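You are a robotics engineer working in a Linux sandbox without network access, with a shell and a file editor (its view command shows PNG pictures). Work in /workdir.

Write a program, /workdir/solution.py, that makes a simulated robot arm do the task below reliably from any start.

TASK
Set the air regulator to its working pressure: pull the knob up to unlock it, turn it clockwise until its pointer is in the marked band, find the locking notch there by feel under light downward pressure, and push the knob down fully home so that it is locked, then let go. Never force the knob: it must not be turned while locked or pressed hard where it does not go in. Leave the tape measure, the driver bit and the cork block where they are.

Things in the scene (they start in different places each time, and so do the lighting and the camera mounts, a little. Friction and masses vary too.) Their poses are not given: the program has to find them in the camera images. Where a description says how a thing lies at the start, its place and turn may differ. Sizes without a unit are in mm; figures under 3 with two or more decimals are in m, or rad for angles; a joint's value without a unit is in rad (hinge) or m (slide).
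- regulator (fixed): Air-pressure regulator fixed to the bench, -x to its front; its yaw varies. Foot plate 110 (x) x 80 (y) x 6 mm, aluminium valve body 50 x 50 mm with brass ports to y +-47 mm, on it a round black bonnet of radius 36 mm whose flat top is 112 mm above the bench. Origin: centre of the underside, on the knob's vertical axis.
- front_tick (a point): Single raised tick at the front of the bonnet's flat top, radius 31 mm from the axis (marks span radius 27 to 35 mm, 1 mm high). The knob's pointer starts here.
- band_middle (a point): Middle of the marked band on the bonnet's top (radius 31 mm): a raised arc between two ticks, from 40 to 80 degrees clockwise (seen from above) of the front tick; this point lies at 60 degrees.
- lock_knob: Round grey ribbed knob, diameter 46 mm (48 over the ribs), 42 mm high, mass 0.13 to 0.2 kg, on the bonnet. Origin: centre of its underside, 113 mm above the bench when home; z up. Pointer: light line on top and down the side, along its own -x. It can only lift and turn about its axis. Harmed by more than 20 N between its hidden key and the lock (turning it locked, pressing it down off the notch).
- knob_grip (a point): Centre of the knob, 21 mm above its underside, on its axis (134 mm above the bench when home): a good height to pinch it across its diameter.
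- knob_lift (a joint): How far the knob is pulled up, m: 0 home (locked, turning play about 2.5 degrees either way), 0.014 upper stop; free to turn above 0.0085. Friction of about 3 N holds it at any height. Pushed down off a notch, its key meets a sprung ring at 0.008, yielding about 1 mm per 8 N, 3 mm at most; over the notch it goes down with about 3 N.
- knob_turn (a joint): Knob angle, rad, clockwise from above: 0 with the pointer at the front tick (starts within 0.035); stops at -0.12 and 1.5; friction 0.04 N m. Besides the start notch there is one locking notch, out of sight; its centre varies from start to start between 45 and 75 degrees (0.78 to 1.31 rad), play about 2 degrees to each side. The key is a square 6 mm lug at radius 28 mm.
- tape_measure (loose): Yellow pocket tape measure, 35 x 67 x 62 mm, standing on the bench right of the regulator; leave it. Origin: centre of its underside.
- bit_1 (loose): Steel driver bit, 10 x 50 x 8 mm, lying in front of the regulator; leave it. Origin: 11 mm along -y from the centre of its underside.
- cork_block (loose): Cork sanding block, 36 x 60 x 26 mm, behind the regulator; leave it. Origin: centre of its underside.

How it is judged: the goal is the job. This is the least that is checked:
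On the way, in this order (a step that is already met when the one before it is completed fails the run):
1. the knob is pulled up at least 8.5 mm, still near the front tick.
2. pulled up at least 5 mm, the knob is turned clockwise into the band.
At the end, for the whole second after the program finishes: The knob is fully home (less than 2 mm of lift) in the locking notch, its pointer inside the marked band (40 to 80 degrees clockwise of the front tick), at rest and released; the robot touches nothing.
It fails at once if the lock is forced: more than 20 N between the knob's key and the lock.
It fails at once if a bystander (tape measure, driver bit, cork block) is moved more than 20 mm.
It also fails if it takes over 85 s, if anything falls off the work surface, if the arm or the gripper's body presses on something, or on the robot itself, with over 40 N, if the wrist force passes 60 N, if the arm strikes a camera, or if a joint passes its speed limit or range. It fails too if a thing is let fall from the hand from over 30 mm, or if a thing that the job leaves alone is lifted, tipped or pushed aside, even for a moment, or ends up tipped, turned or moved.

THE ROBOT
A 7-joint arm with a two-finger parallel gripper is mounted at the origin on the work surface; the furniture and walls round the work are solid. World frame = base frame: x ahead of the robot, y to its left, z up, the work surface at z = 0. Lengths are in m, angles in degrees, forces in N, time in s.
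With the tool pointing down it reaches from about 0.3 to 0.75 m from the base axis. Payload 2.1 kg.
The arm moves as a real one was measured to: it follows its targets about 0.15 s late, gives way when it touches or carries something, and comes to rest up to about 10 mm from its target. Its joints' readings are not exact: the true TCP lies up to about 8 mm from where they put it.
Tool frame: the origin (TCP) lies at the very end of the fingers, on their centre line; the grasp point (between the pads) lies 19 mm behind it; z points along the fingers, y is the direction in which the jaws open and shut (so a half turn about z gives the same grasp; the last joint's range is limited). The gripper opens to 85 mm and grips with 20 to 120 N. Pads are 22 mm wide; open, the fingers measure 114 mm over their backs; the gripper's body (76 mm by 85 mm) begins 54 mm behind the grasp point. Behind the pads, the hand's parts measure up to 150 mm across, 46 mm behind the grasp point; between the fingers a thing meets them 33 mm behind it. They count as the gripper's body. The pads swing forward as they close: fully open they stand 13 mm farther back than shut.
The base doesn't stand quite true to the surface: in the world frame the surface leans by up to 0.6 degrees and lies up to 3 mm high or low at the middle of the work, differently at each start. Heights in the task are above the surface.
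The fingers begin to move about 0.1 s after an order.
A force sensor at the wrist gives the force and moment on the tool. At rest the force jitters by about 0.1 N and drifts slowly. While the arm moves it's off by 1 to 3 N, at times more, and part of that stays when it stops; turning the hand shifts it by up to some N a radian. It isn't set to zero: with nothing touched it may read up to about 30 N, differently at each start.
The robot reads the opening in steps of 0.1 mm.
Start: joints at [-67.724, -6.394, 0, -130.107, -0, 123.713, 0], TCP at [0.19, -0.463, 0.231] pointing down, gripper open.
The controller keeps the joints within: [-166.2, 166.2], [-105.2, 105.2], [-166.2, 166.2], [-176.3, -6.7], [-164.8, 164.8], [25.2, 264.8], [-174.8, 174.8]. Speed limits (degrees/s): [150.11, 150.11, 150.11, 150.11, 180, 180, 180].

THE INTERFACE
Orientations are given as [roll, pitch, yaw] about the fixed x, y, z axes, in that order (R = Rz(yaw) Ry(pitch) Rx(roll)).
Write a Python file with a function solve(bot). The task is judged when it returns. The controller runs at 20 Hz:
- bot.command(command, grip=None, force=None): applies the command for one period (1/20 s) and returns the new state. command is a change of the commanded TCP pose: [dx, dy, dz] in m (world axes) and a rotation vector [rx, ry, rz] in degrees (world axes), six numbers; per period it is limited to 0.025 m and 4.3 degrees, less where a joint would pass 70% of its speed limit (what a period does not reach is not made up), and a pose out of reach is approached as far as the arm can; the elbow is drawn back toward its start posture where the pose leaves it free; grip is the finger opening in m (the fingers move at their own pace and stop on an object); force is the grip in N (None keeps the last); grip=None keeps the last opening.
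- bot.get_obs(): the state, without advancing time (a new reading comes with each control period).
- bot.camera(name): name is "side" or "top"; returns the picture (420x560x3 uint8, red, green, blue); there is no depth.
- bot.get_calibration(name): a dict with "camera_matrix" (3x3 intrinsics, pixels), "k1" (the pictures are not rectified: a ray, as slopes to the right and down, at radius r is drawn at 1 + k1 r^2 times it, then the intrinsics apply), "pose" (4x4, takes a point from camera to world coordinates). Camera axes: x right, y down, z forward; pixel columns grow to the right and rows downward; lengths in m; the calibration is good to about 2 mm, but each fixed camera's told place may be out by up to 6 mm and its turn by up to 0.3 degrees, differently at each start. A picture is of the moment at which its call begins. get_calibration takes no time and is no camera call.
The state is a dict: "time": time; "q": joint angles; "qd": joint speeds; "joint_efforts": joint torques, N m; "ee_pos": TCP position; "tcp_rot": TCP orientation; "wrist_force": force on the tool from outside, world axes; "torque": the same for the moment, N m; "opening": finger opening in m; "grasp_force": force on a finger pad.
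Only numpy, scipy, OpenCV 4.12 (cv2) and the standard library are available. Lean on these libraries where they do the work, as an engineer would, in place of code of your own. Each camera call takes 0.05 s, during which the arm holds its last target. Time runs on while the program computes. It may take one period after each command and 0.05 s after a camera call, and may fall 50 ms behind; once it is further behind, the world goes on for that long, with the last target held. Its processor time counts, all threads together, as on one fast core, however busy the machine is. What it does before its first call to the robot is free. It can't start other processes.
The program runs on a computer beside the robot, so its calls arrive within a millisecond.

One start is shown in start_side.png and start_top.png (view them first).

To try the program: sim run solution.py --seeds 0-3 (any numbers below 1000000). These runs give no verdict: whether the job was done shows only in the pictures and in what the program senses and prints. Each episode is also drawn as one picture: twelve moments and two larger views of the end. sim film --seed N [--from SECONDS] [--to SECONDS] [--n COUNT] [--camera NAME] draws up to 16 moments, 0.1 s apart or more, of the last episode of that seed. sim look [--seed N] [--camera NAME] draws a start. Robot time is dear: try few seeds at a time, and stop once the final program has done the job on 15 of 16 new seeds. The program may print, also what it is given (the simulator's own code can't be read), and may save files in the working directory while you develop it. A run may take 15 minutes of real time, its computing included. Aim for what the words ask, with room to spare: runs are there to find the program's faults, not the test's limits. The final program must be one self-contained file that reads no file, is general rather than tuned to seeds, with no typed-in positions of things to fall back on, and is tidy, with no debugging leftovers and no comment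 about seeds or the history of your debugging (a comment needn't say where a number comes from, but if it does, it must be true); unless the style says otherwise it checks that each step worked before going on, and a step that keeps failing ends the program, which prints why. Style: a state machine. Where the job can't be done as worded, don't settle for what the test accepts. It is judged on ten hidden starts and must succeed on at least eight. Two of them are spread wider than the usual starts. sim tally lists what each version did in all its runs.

View /workdir/start_side.png

View /workdir/start_top.png

```bash
cd /workdir; ls -la; sim --help; sim run --help; sim look --help; sim film --help; nproc; python3 -c "import cv2,scipy,numpy;print(cv2.__version__,scipy.__version__,numpy.__version__)"; python3 -c "import matplotlib"
```

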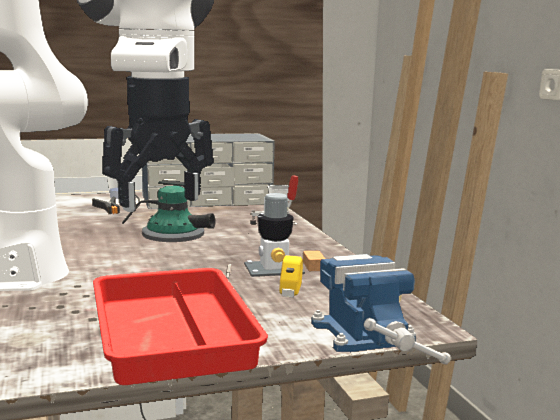

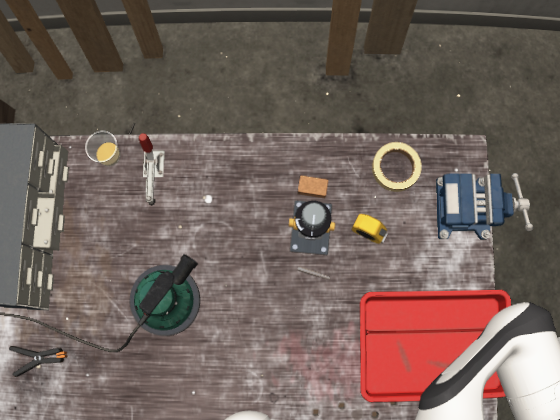

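```text
total 700
drwxr-xr-x  3 agent agent   4096 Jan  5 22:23 .
drwxr-xr-x 23 root  root    4096 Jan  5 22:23 ..
drwxr-xr-x  2 agent agent   4096 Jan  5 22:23 pics
-rw-r--r--  1 agent agent 379079 Jan  1  1970 start_side.png
-rw-r--r--  1 agent agent 322045 Jan  1  1970 start_top.png
usage: sim [-h] {run,look,film,tally} ...

positional arguments:
  {run,look,film,tally}

options:
  -h, --help            show this help message and exit
usage: sim run [-h] [--seeds SEEDS] [--film] program

positional arguments:
  program

options:
  -h, --help     show this help message and exit
  --seeds SEEDS
  --film
usage: sim look [-h] [--seed SEED] [--camera CAMERA]

options:
  -h, --help       show this help message and exit
  --seed SEED
  --camera CAMERA
usage: sim film [-h] [--seed SEED] [--from START] [--to STOP] [--n N]
                [--camera CAMERA]

options:
  -h, --help       show this help message and exit
  --seed SEED
  --from START
  --to STOP
  --n N
  --camera CAMERA
4
4.12.0 1.16.1 2.3.5
Traceback (most recent call last):
  File "<string>", line 1, in <module>
    import matplotlib
ModuleNotFoundError: No module named 'matplotlib'
```

```bash
cd /workdir; for s in 0 1 2 3; do sim look --seed $s; done; ls pics; mkdir -p d
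cat > grab.py <<'E'
import numpy as np, pickle, time
def solve(bot):
    d={n:(bot.camera(n),bot.get_calibration(n)) for n in("top","side")}
    print(bot.get_obs()); print({n:d[n][1] for n in d})
    pickle.dump(d,open("d/g%d.pkl"%int(abs(np.array(d['top'][1]['pose'])[0,3])*1e6),"wb"))
E
sim run grab.py --seeds 0-1; ls d pics; sim tally
```

```text
picture: /workdir/pics/look_1.png
picture: /workdir/pics/look_2.png
picture: /workdir/pics/look_3.png
picture: /workdir/pics/look_4.png
look_1.png
look_2.png
look_3.png
look_4.png
seed 0: ran (1.4 s)
  peaks (forces smoothed over 0.04 s; joint_speed as a share of its limit): {'wrist_N': 0.06, 'joint_speed': 0.0}
  printed:
    {'time': 0.1, 'q': array([-6.77227156e+01, -6.43290083e+00, -1.95633886e-04, -1.30156924e+02,
            1.49943268e-03,  1.23706799e+02,  9.44578803e-04]), 'qd': array([ 0.06365237,  0.07258235, -0.09590903,  0.01516784,  0.09916782,
           -0.03873136, -0.09055621]), 'joint_efforts': array([-6.64747288e-02, -2.65954284e+01, -1.31780678e-01,  2.29908626e+01,
            6.56953626e-01,  2.45141989e+00, -4.08739050e-03]), 'ee_pos': array([ 0.18942485, -0.46237923,  0.23125003]), 'tcp_rot': array([-1.79998731e+02,  1.72241633e-02, -6.77246866e+01]), 'wrist_force': array([  3.79718154,   7.25252287, -12.26459658]), 'torque': array([ 0.22356654, -0.02281028,  0.05256801]), 'grasp_force': 0.0, 'opening': 0.085386}
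    {'top': {'camera_matrix': array([[670.86646161,   0.        , 278.87671842],
           [  0.        , 670.86646161, 208.27689871],
           [  0.        ,   0.        ,   1.        ]]), 'k1': -0.2638082944546165, 'pose': array([[ 0.00257683, -0.98153071,  0.19128731,  0.24885182],
           [-0.99999175, -0.0019288 ,  0.00357382, -0.0142908 ],
           [-0.00313886, -0.19129494, -0.98152758,  1.3965511 ],
           [ 0.        ,  0.        ,  0.        ,  1.        ]])}, 'side': {'camera_matrix': array([[641.25223163,   0.        , 266.59738142],
           [  0.        , 641.25223163, 219.49845299],
           [  0.        ,   0.        ,   1.        ]]), 'k1': 0.004016489175448113, 'pose': array([[ 0.94070257, -0.09597814,  0.3253719 ,  0.05728507],
           [-0.33831796, -0.19505244,  0.92059519, -1.24282131],
           [-0.02489243, -0.97608542, -0.21595746,  0.39174371],
           [ 0.        ,  0.        ,  0.        ,  1.        ]])}}
seed 1: ran (1.4 s)
  peaks (forces smoothed over 0.04 s; joint_speed as a share of its limit): {'wrist_N': 0.06, 'joint_speed': 0.0}
  printed:
    {'time': 0.1, 'q': array([-6.77217995e+01, -6.43212574e+00, -2.70478637e-04, -1.30158972e+02,
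            1.69176479e-03,  1.23707762e+02, -7.68180158e-04]), 'qd': array([ 0.05081309, -0.04760182,  0.02869482, -0.01346033, -0.03903618,
            0.00463957, -0.02336582]), 'joint_efforts': array([  0.20550457, -26.64897031,   0.14009645,  22.93987804,
             0.68138864,   2.4425933 ,  -0.07087525]), 'ee_pos': array([ 0.18942774, -0.46236523,  0.23122855]), 'tcp_rot': array([-1.79998562e+02,  1.90845641e-02, -6.77222390e+01]), 'wrist_force': array([ 1.19777188, -6.93203027, -3.13663361]), 'torque': array([ 0.02663578, -0.00214685,  0.00478733]), 'grasp_force': 0.0, 'opening': 0.085386}
    {'top': {'camera_matrix': array([[670.86646161,   0.        , 278.87671842],
           [  0.        , 670.86646161, 208.27689871],
           [  0.        ,   0.        ,   1.        ]]), 'k1': -0.2638082944546165, 'pose': array([[-0.01901965, -0.98706903,  0.15916337,  0.25989706],
           [-0.99981009,  0.01810068, -0.00722163, -0.01644726],
           [ 0.00424728, -0.1592705 , -0.98722584,  1.39108854],
           [ 0.        ,  0.        ,  0.        ,  1.        ]])}, 'side': {'camera_matrix': array([[641.25223163,   0.        , 266.59738142],
           [  0.        , 641.25223163, 219.49845299],
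           [  0.        ,   0.        ,   1.        ]]), 'k1': 0.004016489175448113, 'pose': array([[ 0.94466642, -0.10091547,  0.31212406,  0.07828933],
           [-0.32752105, -0.23704674,  0.91462495, -1.23539963],
           [-0.01831182, -0.96624268, -0.25698204,  0.42292212],
           [ 0.        ,  0.        ,  0.        ,  1.        ]])}}
2 run
d:
g248851.pkl
g259897.pkl

pics:
look_1.png
look_2.png
look_3.png
look_4.png
version 1, grab.py: 2 runs, on seeds 0-1; peak wrist force 0 N, highest fall 0 mm, largest shift of a thing to be left alone 0 mm
The program as it stands hasn't run.
```

```bash
cd /workdir; python3 -c "
import cv2
for i in range(1,5): print(cv2.imread(f'pics/look_{i}.png').shape)"
```

View /workdir/pics/look_2.png

```text
(420, 560, 3)
(420, 560, 3)
(420, 560, 3)
(420, 560, 3)
```

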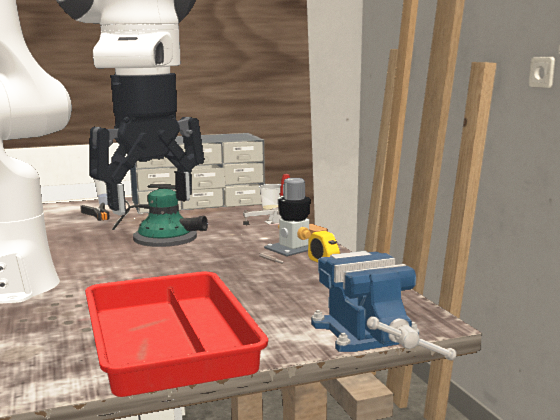

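```bash
cd /workdir; for s in $(seq 0 15); do for c in top side; do p=$(sim look --seed $s --camera $c | awk '{print $2}'); mv $p d/l_${c}_$s.png; done; done
python3 -c "
import cv2,numpy as np
for c,(x0,y0,w,h) in (('top',(220,140,180,160)),('side',(200,150,180,160))):
  ims=[cv2.resize(cv2.imread(f'd/l_{c}_{s}.png')[y0:y0+h,x0:x0+w],None,fx=2.4,fy=2.4,interpolation=cv2.INTER_CUBIC) for s in range(16)]
  cv2.imwrite(f'd/m_{c}.png',np.vstack([np.hstack(ims[i*4:i*4+4]) for i in range(4)]))
a=cv2.imread('start_top.png')[185:265,275:355];b=cv2.imread('start_side.png')[185:285,230:330]
cv2.imwrite('d/z.png',np.hstack([cv2.resize(i,(800,800),interpolation=cv2.INTER_CUBIC) for i in(a,b)]))
"
```

View /workdir/d/m_top.png

View /workdir/d/m_side.png

View /workdir/d/z.png

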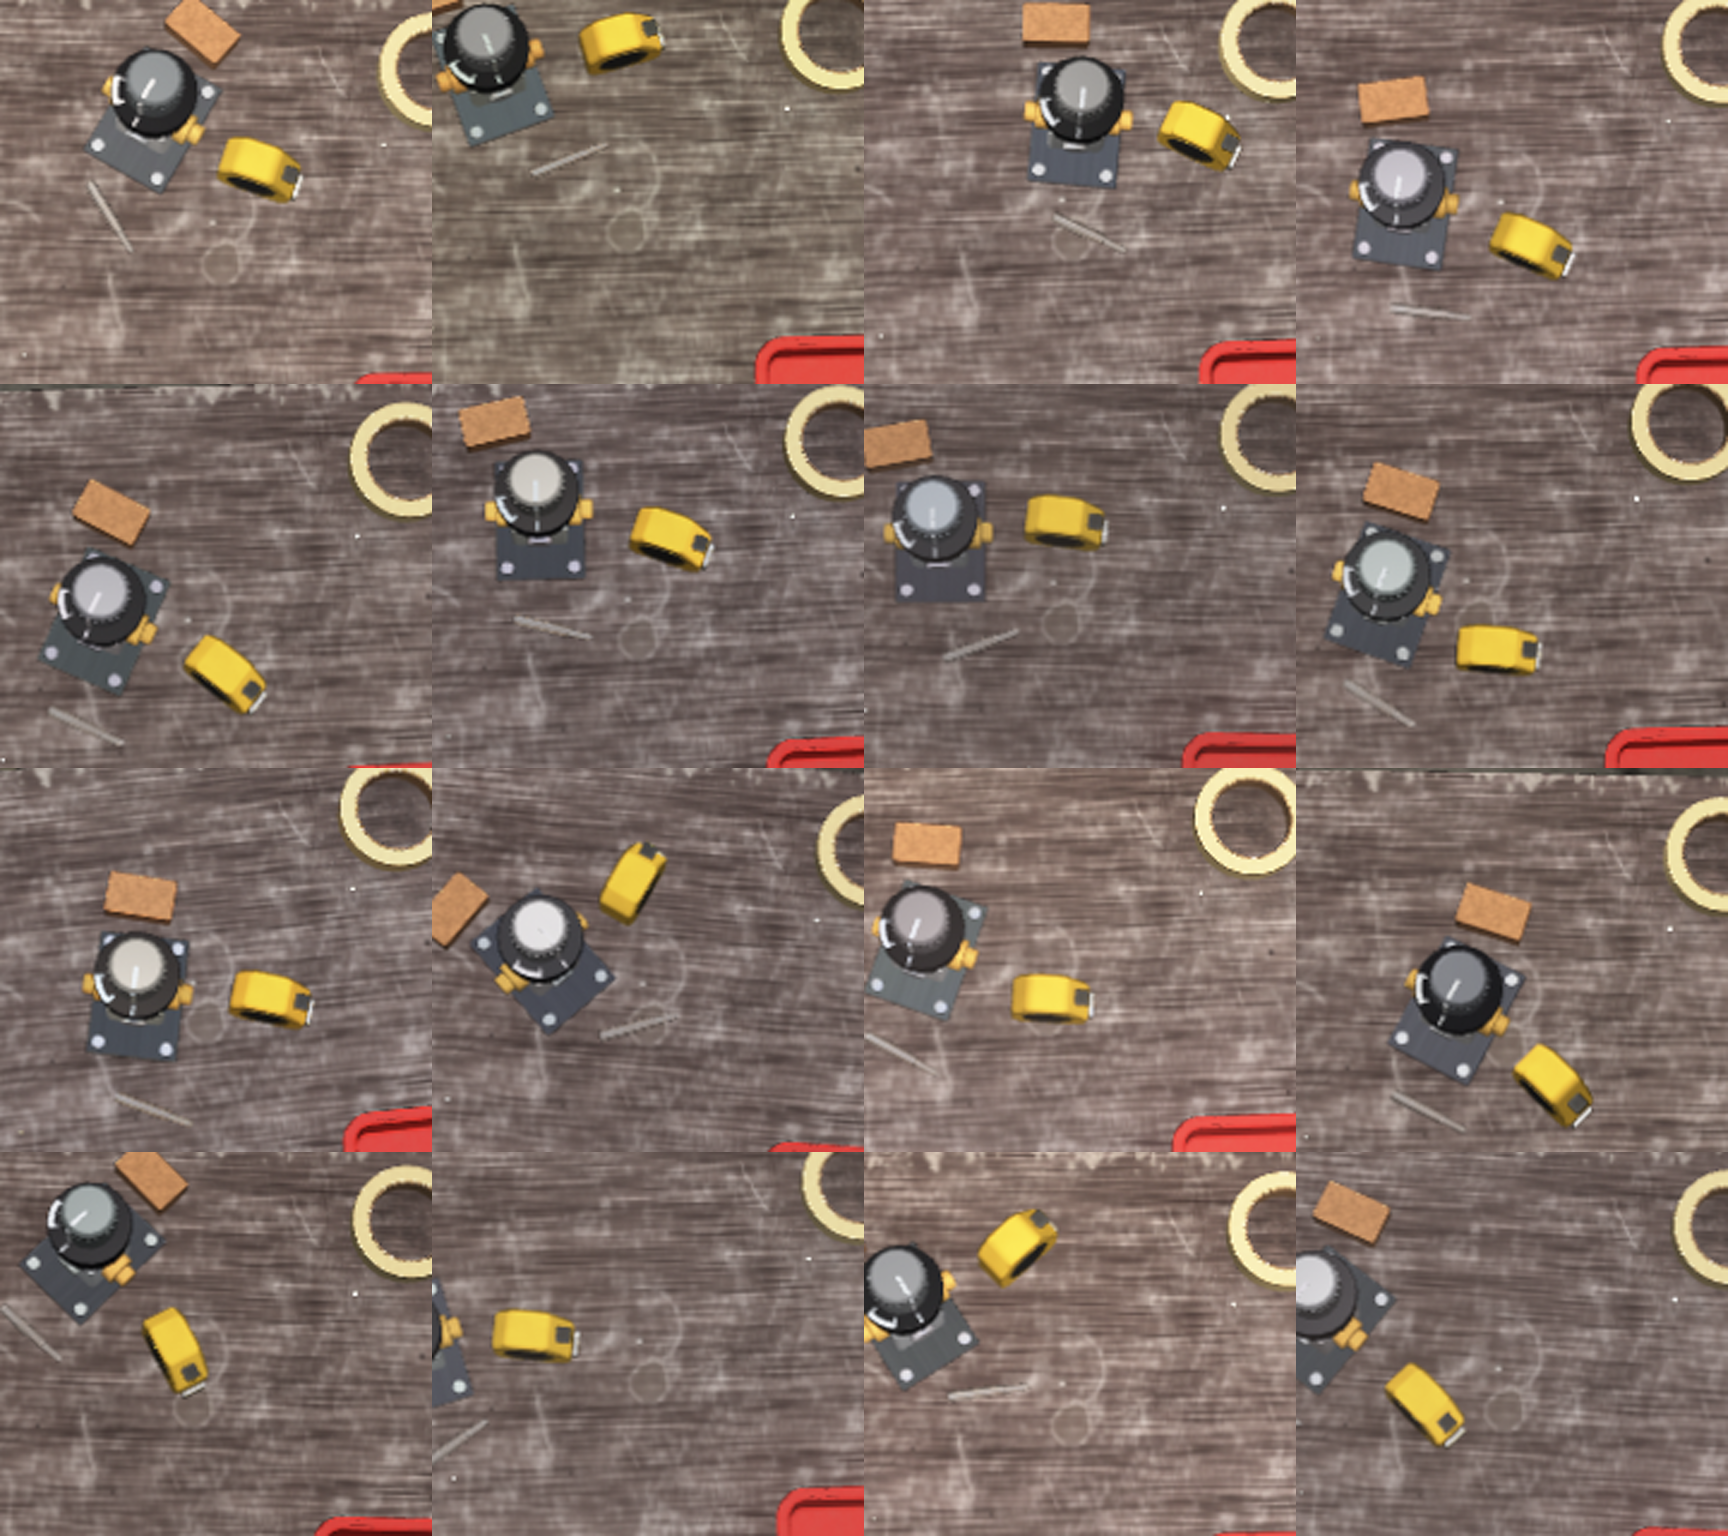

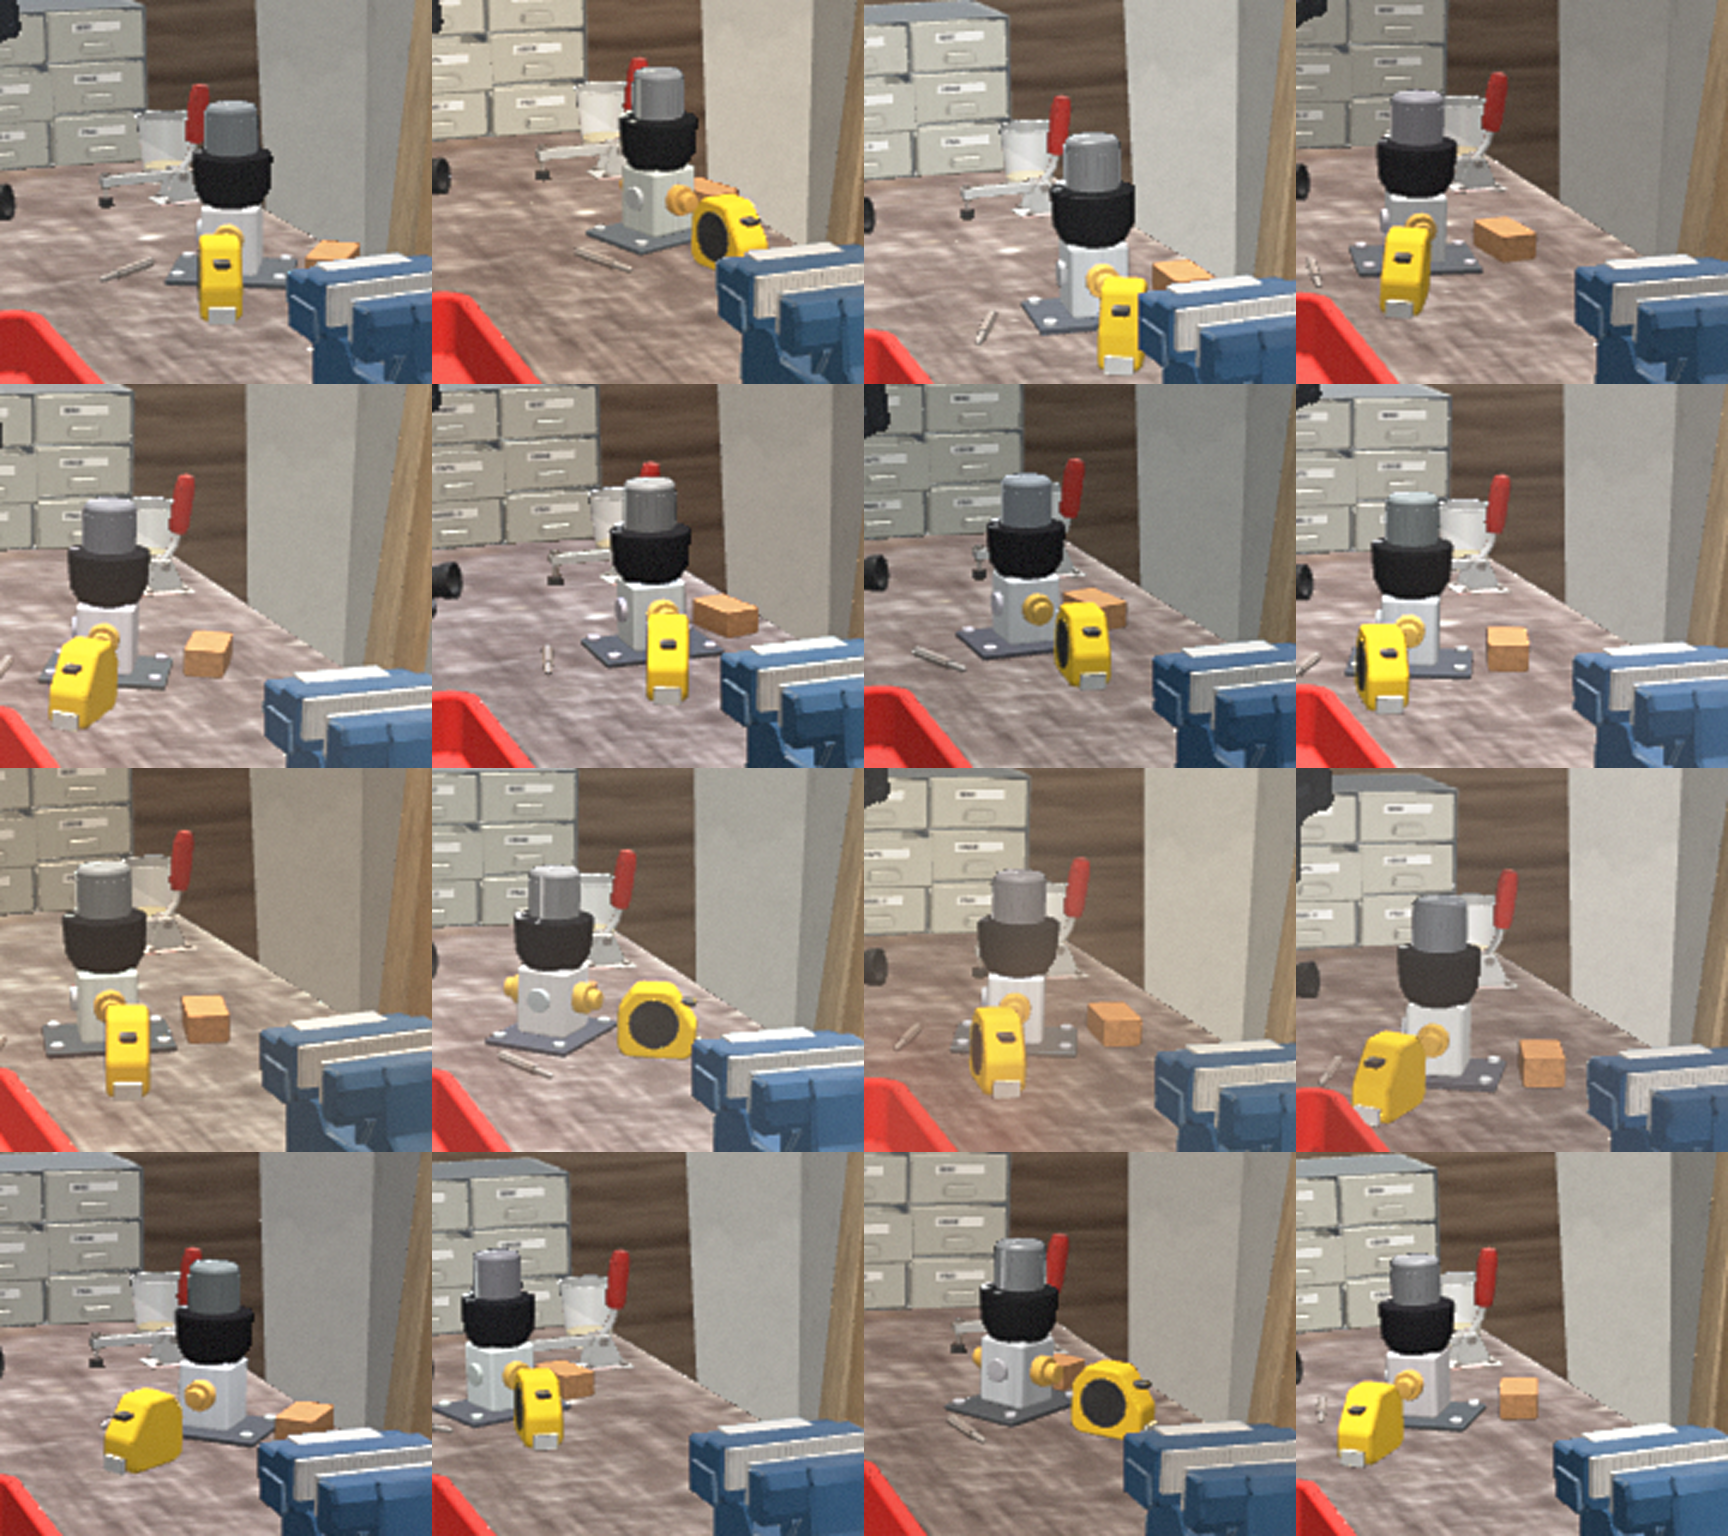

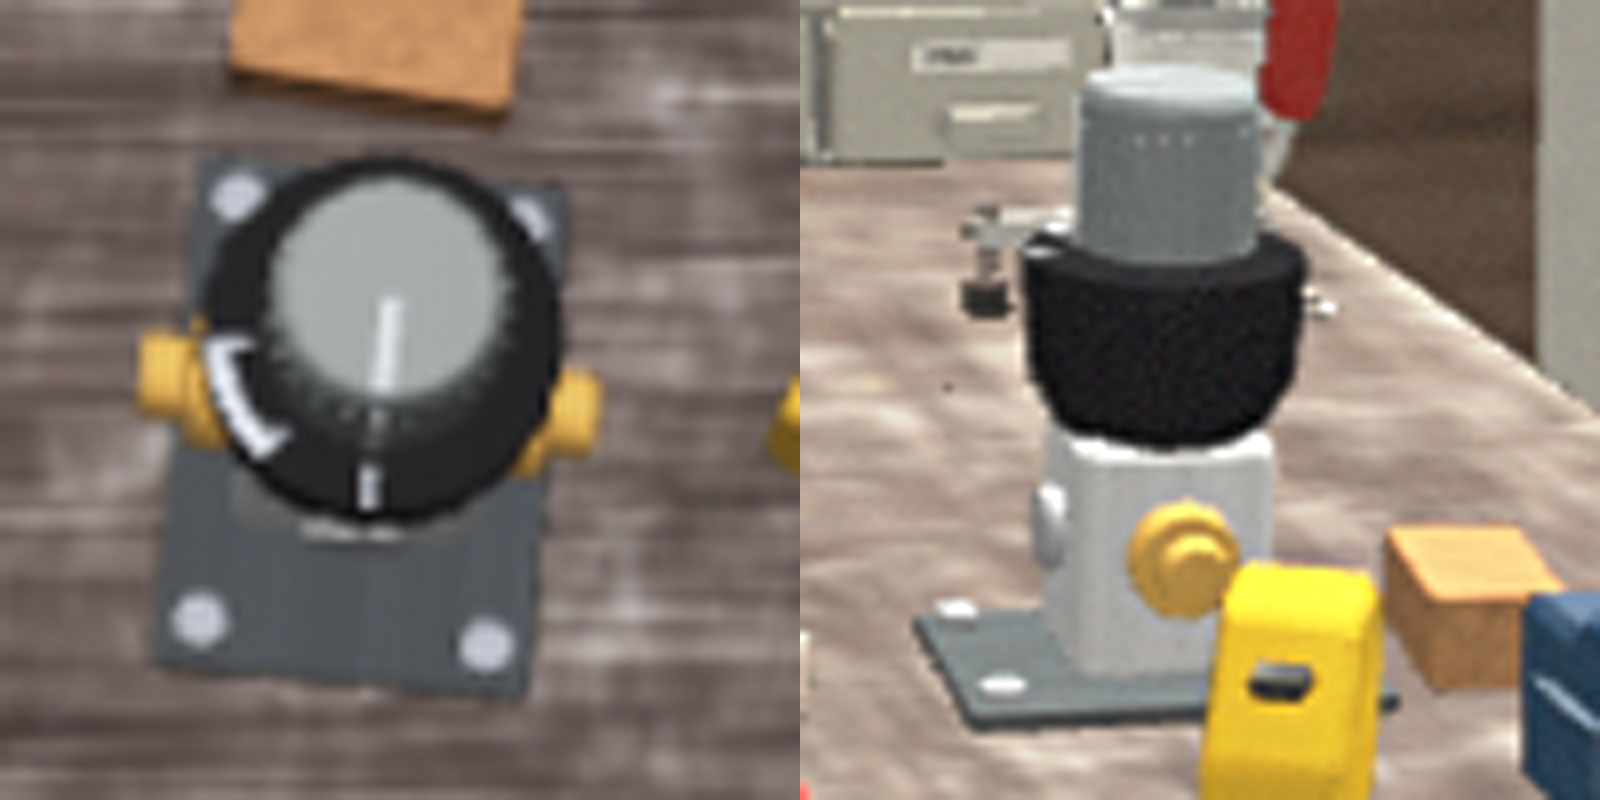

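```bash
cd /workdir; cat > vis.py <<'E'
import cv2
import numpy as np
from scipy.ndimage import map_coordinates

BONNET_RADIUS, BONNET_TOP = 0.036, 0.112
KNOB_RADIUS, KNOB_TOP = 0.024, 0.155


class View:
    """One camera picture, sampled at world points as log brightness."""

    def __init__(self, picture, calibration):
        self.matrix = np.asarray(calibration["camera_matrix"], float)
        self.k1 = calibration["k1"]
        self.pose = np.asarray(calibration["pose"], float)
        value = picture.max(axis=2).astype(np.float32)
        self.image = cv2.GaussianBlur(np.log(value + 20.0), (0, 0), 0.6)

    def project(self, points):
        local = (points - self.pose[:3, 3]) @ self.pose[:3, :3]
        ray = local[..., :2] / local[..., 2:]
        ray = ray * (1 + self.k1 * (ray ** 2).sum(axis=-1, keepdims=True))
        return ray @ self.matrix[:2, :2].T + self.matrix[:2, 2]

    def sample(self, axes, offsets):
        """Brightness at every offset (columns) from every bench point (rows)."""
        pixel = self.project(axes[:, None, :] + offsets[None, :, :])
        return map_coordinates(self.image, [pixel[..., 1], pixel[..., 0]], order=1, mode="nearest")


def circle(radius, height, count):
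    angle = np.linspace(0, 2 * np.pi, count, endpoint=False)
    return np.column_stack([radius * np.cos(angle), radius * np.sin(angle), np.full(count, height)])


def grid(xs, ys):
    x, y = np.meshgrid(xs, ys, indexing="ij")
    return np.column_stack([x.ravel(), y.ravel(), np.zeros(x.size)])


def disc_score(top, axes):
    """How much each place looks like a light disc inside a dark ring."""
    disc = top.sample(axes, circle(0.014, KNOB_TOP, 8))
    ring = top.sample(axes, circle(0.032, BONNET_TOP, 16))
    return np.sort(disc, axis=1)[:, :4].mean(axis=1) - np.sort(ring, axis=1)[:, 4:12].mean(axis=1)


def rim_score(top, axes):
    """Contrast across the rims of the knob's top and of the bonnet."""
    knob = top.sample(axes, circle(0.020, KNOB_TOP, 36)) - top.sample(axes, circle(0.025, KNOB_TOP, 36))
    bonnet = top.sample(axes, circle(0.038, BONNET_TOP, 36)) - top.sample(axes, circle(0.034, BONNET_TOP, 36))
    return np.tanh(knob).mean(axis=1) + np.tanh(2 * bonnet).mean(axis=1) / 2


def across(side, axis):
    """Level unit vector square to the side camera's line of sight."""
    sight = axis - side.pose[:3, 3]
    return np.array([sight[1], -sight[0], 0.0]) / np.hypot(sight[0], sight[1])


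def flank_score(side, axes, right):
    """Contrast across the two flanks of the black bonnet, seen from the side."""
    heights = np.outer(np.linspace(0.096, 0.108, 5), [0, 0, 1])
    flanks = [side.sample(axes, heights + sign * (BONNET_RADIUS + 0.002) * right)
              - side.sample(axes, heights + sign * (BONNET_RADIUS - 0.004) * right) for sign in (-1, 1)]
    return np.minimum(*[np.tanh(flank).mean(axis=1) for flank in flanks])


def find_knob(top, side):
    """Candidates for the knob's axis on the bench, as (score, point), best first."""
    places = grid(np.arange(0.2, 0.8, 0.004), np.arange(-0.45, 0.45, 0.004))
    score = disc_score(top, places)
    near = np.arange(-0.008, 0.0081, 0.001)
    found = []
    for _ in range(6):
        peak = places[np.argmax(score)]
        s0=score.max()
        score[np.linalg.norm(places - peak, axis=1) < 0.04] = -np.inf
        fine = peak + grid(near, near)
        rim = rim_score(top, fine)
        from_top = fine[np.argmax(rim)]
        right = across(side, from_top)
        line = from_top + np.outer(np.arange(-0.025, 0.0251, 0.0005), right)
        flank = flank_score(side, line, right)
        found.append((rim.max() + flank.max(), (from_top + line[np.argmax(flank)]) / 2, s0,rim.max(),flank.max(),from_top,line[np.argmax(flank)]))
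    return sorted(found, key=lambda f: -f[0])
E
cat > tv.py <<'E'
import pickle,time,cv2,numpy as np
from vis import *
np.set_printoptions(precision=3,suppress=True)
C=[pickle.load(open(f,'rb')) for f in('d/g248851.pkl','d/g259897.pkl')]
out=[]
for s in range(16):
    c=C[s==1]
    im={n:cv2.imread(f'd/l_{n}_{s}.png') for n in c}
    V={n:View(im[n][...,::-1],c[n][1]) for n in c}
    t=time.time();f=find_knob(V['top'],V['side']);t=time.time()-t
    if s<2: print(f[:3],t)
    f.sort(key=lambda f:-f[3])
    print(s,f[0][5],[np.array(g[2:4]) for g in f[:3]])
    I=cv2.resize(im['top'],None,fx=6,fy=6,interpolation=cv2.INTER_CUBIC)
    for r,h in((.036,.112),(.023,.155)):
        for p in V['top'].project(f[0][5]+circle(r,h,30)): cv2.circle(I,tuple(int(v) for v in (p+.5)*6),1,(0,255,0),-1)
    u,v=(V['top'].project(f[0][5]+[0,0,.112])*6).astype(int); out.append(I[v-150:v+150,u-150:u+150])
cv2.imwrite('d/o.png',np.vstack([np.hstack(out[i*4:i*4+4]) for i in range(4)]))
E
python3 tv.py
```

View /workdir/d/o.png

```text
[(np.float32(1.64277), array([ 0.558, -0.018,  0.   ]), np.float32(0.9364939), np.float32(0.82981783), np.float32(0.8129522), array([ 0.56 , -0.019,  0.   ]), array([ 0.556, -0.017,  0.   ])), (np.float32(0.42919356), array([ 0.509, -0.104,  0.   ]), np.float32(0.48217058), np.float32(0.26993802), np.float32(0.15925552), array([ 0.498, -0.1  ,  0.   ]), array([ 0.52 , -0.108,  0.   ])), (np.float32(0.32594082), array([0.601, 0.318, 0.   ]), np.float32(0.48467064), np.float32(0.3176204), np.float32(0.0083204275), array([0.598, 0.319, 0.   ]), array([0.604, 0.317, 0.   ]))] 0.14232373237609863
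0 [ 0.56  -0.019  0.   ] [array([0.936, 0.83 ], dtype=float32), array([0.485, 0.318], dtype=float32), array([0.482, 0.27 ], dtype=float32)]
[(np.float32(1.4362161), array([0.571, 0.041, 0.   ]), np.float32(0.988431), np.float32(0.9220712), np.float32(0.51414496), array([0.564, 0.044, 0.   ]), array([0.578, 0.039, 0.   ])), (np.float32(0.7171731), array([ 0.556, -0.057,  0.   ]), np.float32(0.49922085), np.float32(0.285338), np.float32(0.43183511), array([ 0.566, -0.061,  0.   ]), array([ 0.547, -0.053,  0.   ])), (np.float32(0.5145899), array([0.607, 0.089, 0.   ]), np.float32(0.35216093), np.float32(0.2126407), np.float32(0.3019492), array([0.608, 0.089, 0.   ]), array([0.606, 0.09 , 0.   ]))] 0.15238189697265625
1 [0.564 0.044 0.   ] [array([0.988, 0.922], dtype=float32), array([0.518, 0.298], dtype=float32), array([0.499, 0.285], dtype=float32)]
2 [ 0.554 -0.07   0.   ] [array([0.986, 0.956], dtype=float32), array([0.494, 0.33 ], dtype=float32), array([0.458, 0.301], dtype=float32)]
3 [0.482 0.02  0.   ] [array([0.847, 0.754], dtype=float32), array([0.495, 0.32 ], dtype=float32), array([0.467, 0.301], dtype=float32)]
4 [0.456 0.023 0.   ] [array([1.036, 0.909], dtype=float32), array([0.522, 0.325], dtype=float32), array([0.525, 0.252], dtype=float32)]
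5 [0.546 0.021 0.   ] [array([0.967, 0.892], dtype=float32), array([0.535, 0.319], dtype=float32), array([0.541, 0.297], dtype=float32)]
6 [0.524 0.049 0.   ] [array([0.839, 0.754], dtype=float32), array([0.534, 0.335], dtype=float32), array([0.527, 0.289], dtype=float32)]
7 [0.476 0.032 0.   ] [array([0.881, 0.732], dtype=float32), array([0.527, 0.313], dtype=float32), array([0.55 , 0.279], dtype=float32)]
8 [ 0.464 -0.005  0.   ] [array([1.012, 0.886], dtype=float32), array([0.528, 0.313], dtype=float32), array([0.427, 0.27 ], dtype=float32)]
9 [0.495 0.018 0.   ] [array([0.976, 0.83 ], dtype=float32), array([0.516, 0.334], dtype=float32), array([0.432, 0.282], dtype=float32)]
10 [0.503 0.059 0.   ] [array([0.873, 0.809], dtype=float32), array([0.446, 0.277], dtype=float32), array([0.373, 0.235], dtype=float32)]
11 [ 0.454 -0.026  0.   ] [array([1.032, 0.94 ], dtype=float32), array([0.514, 0.339], dtype=float32), array([0.28 , 0.283], dtype=float32)]
12 [0.576 0.033 0.   ] [array([0.841, 0.662], dtype=float32), array([0.54 , 0.332], dtype=float32), array([0.51 , 0.266], dtype=float32)]
13 [0.488 0.134 0.   ] [array([0.777, 0.78 ], dtype=float32), array([0.499, 0.283], dtype=float32), array([0.449, 0.26 ], dtype=float32)]
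14 [0.522 0.077 0.   ] [array([1.008, 0.916], dtype=float32), array([0.453, 0.274], dtype=float32), array([0.497, 0.235], dtype=float32)]
15 [0.518 0.091 0.   ] [array([0.797, 0.597], dtype=float32), array([0.508, 0.293], dtype=float32), array([0.56 , 0.258], dtype=float32)]
```

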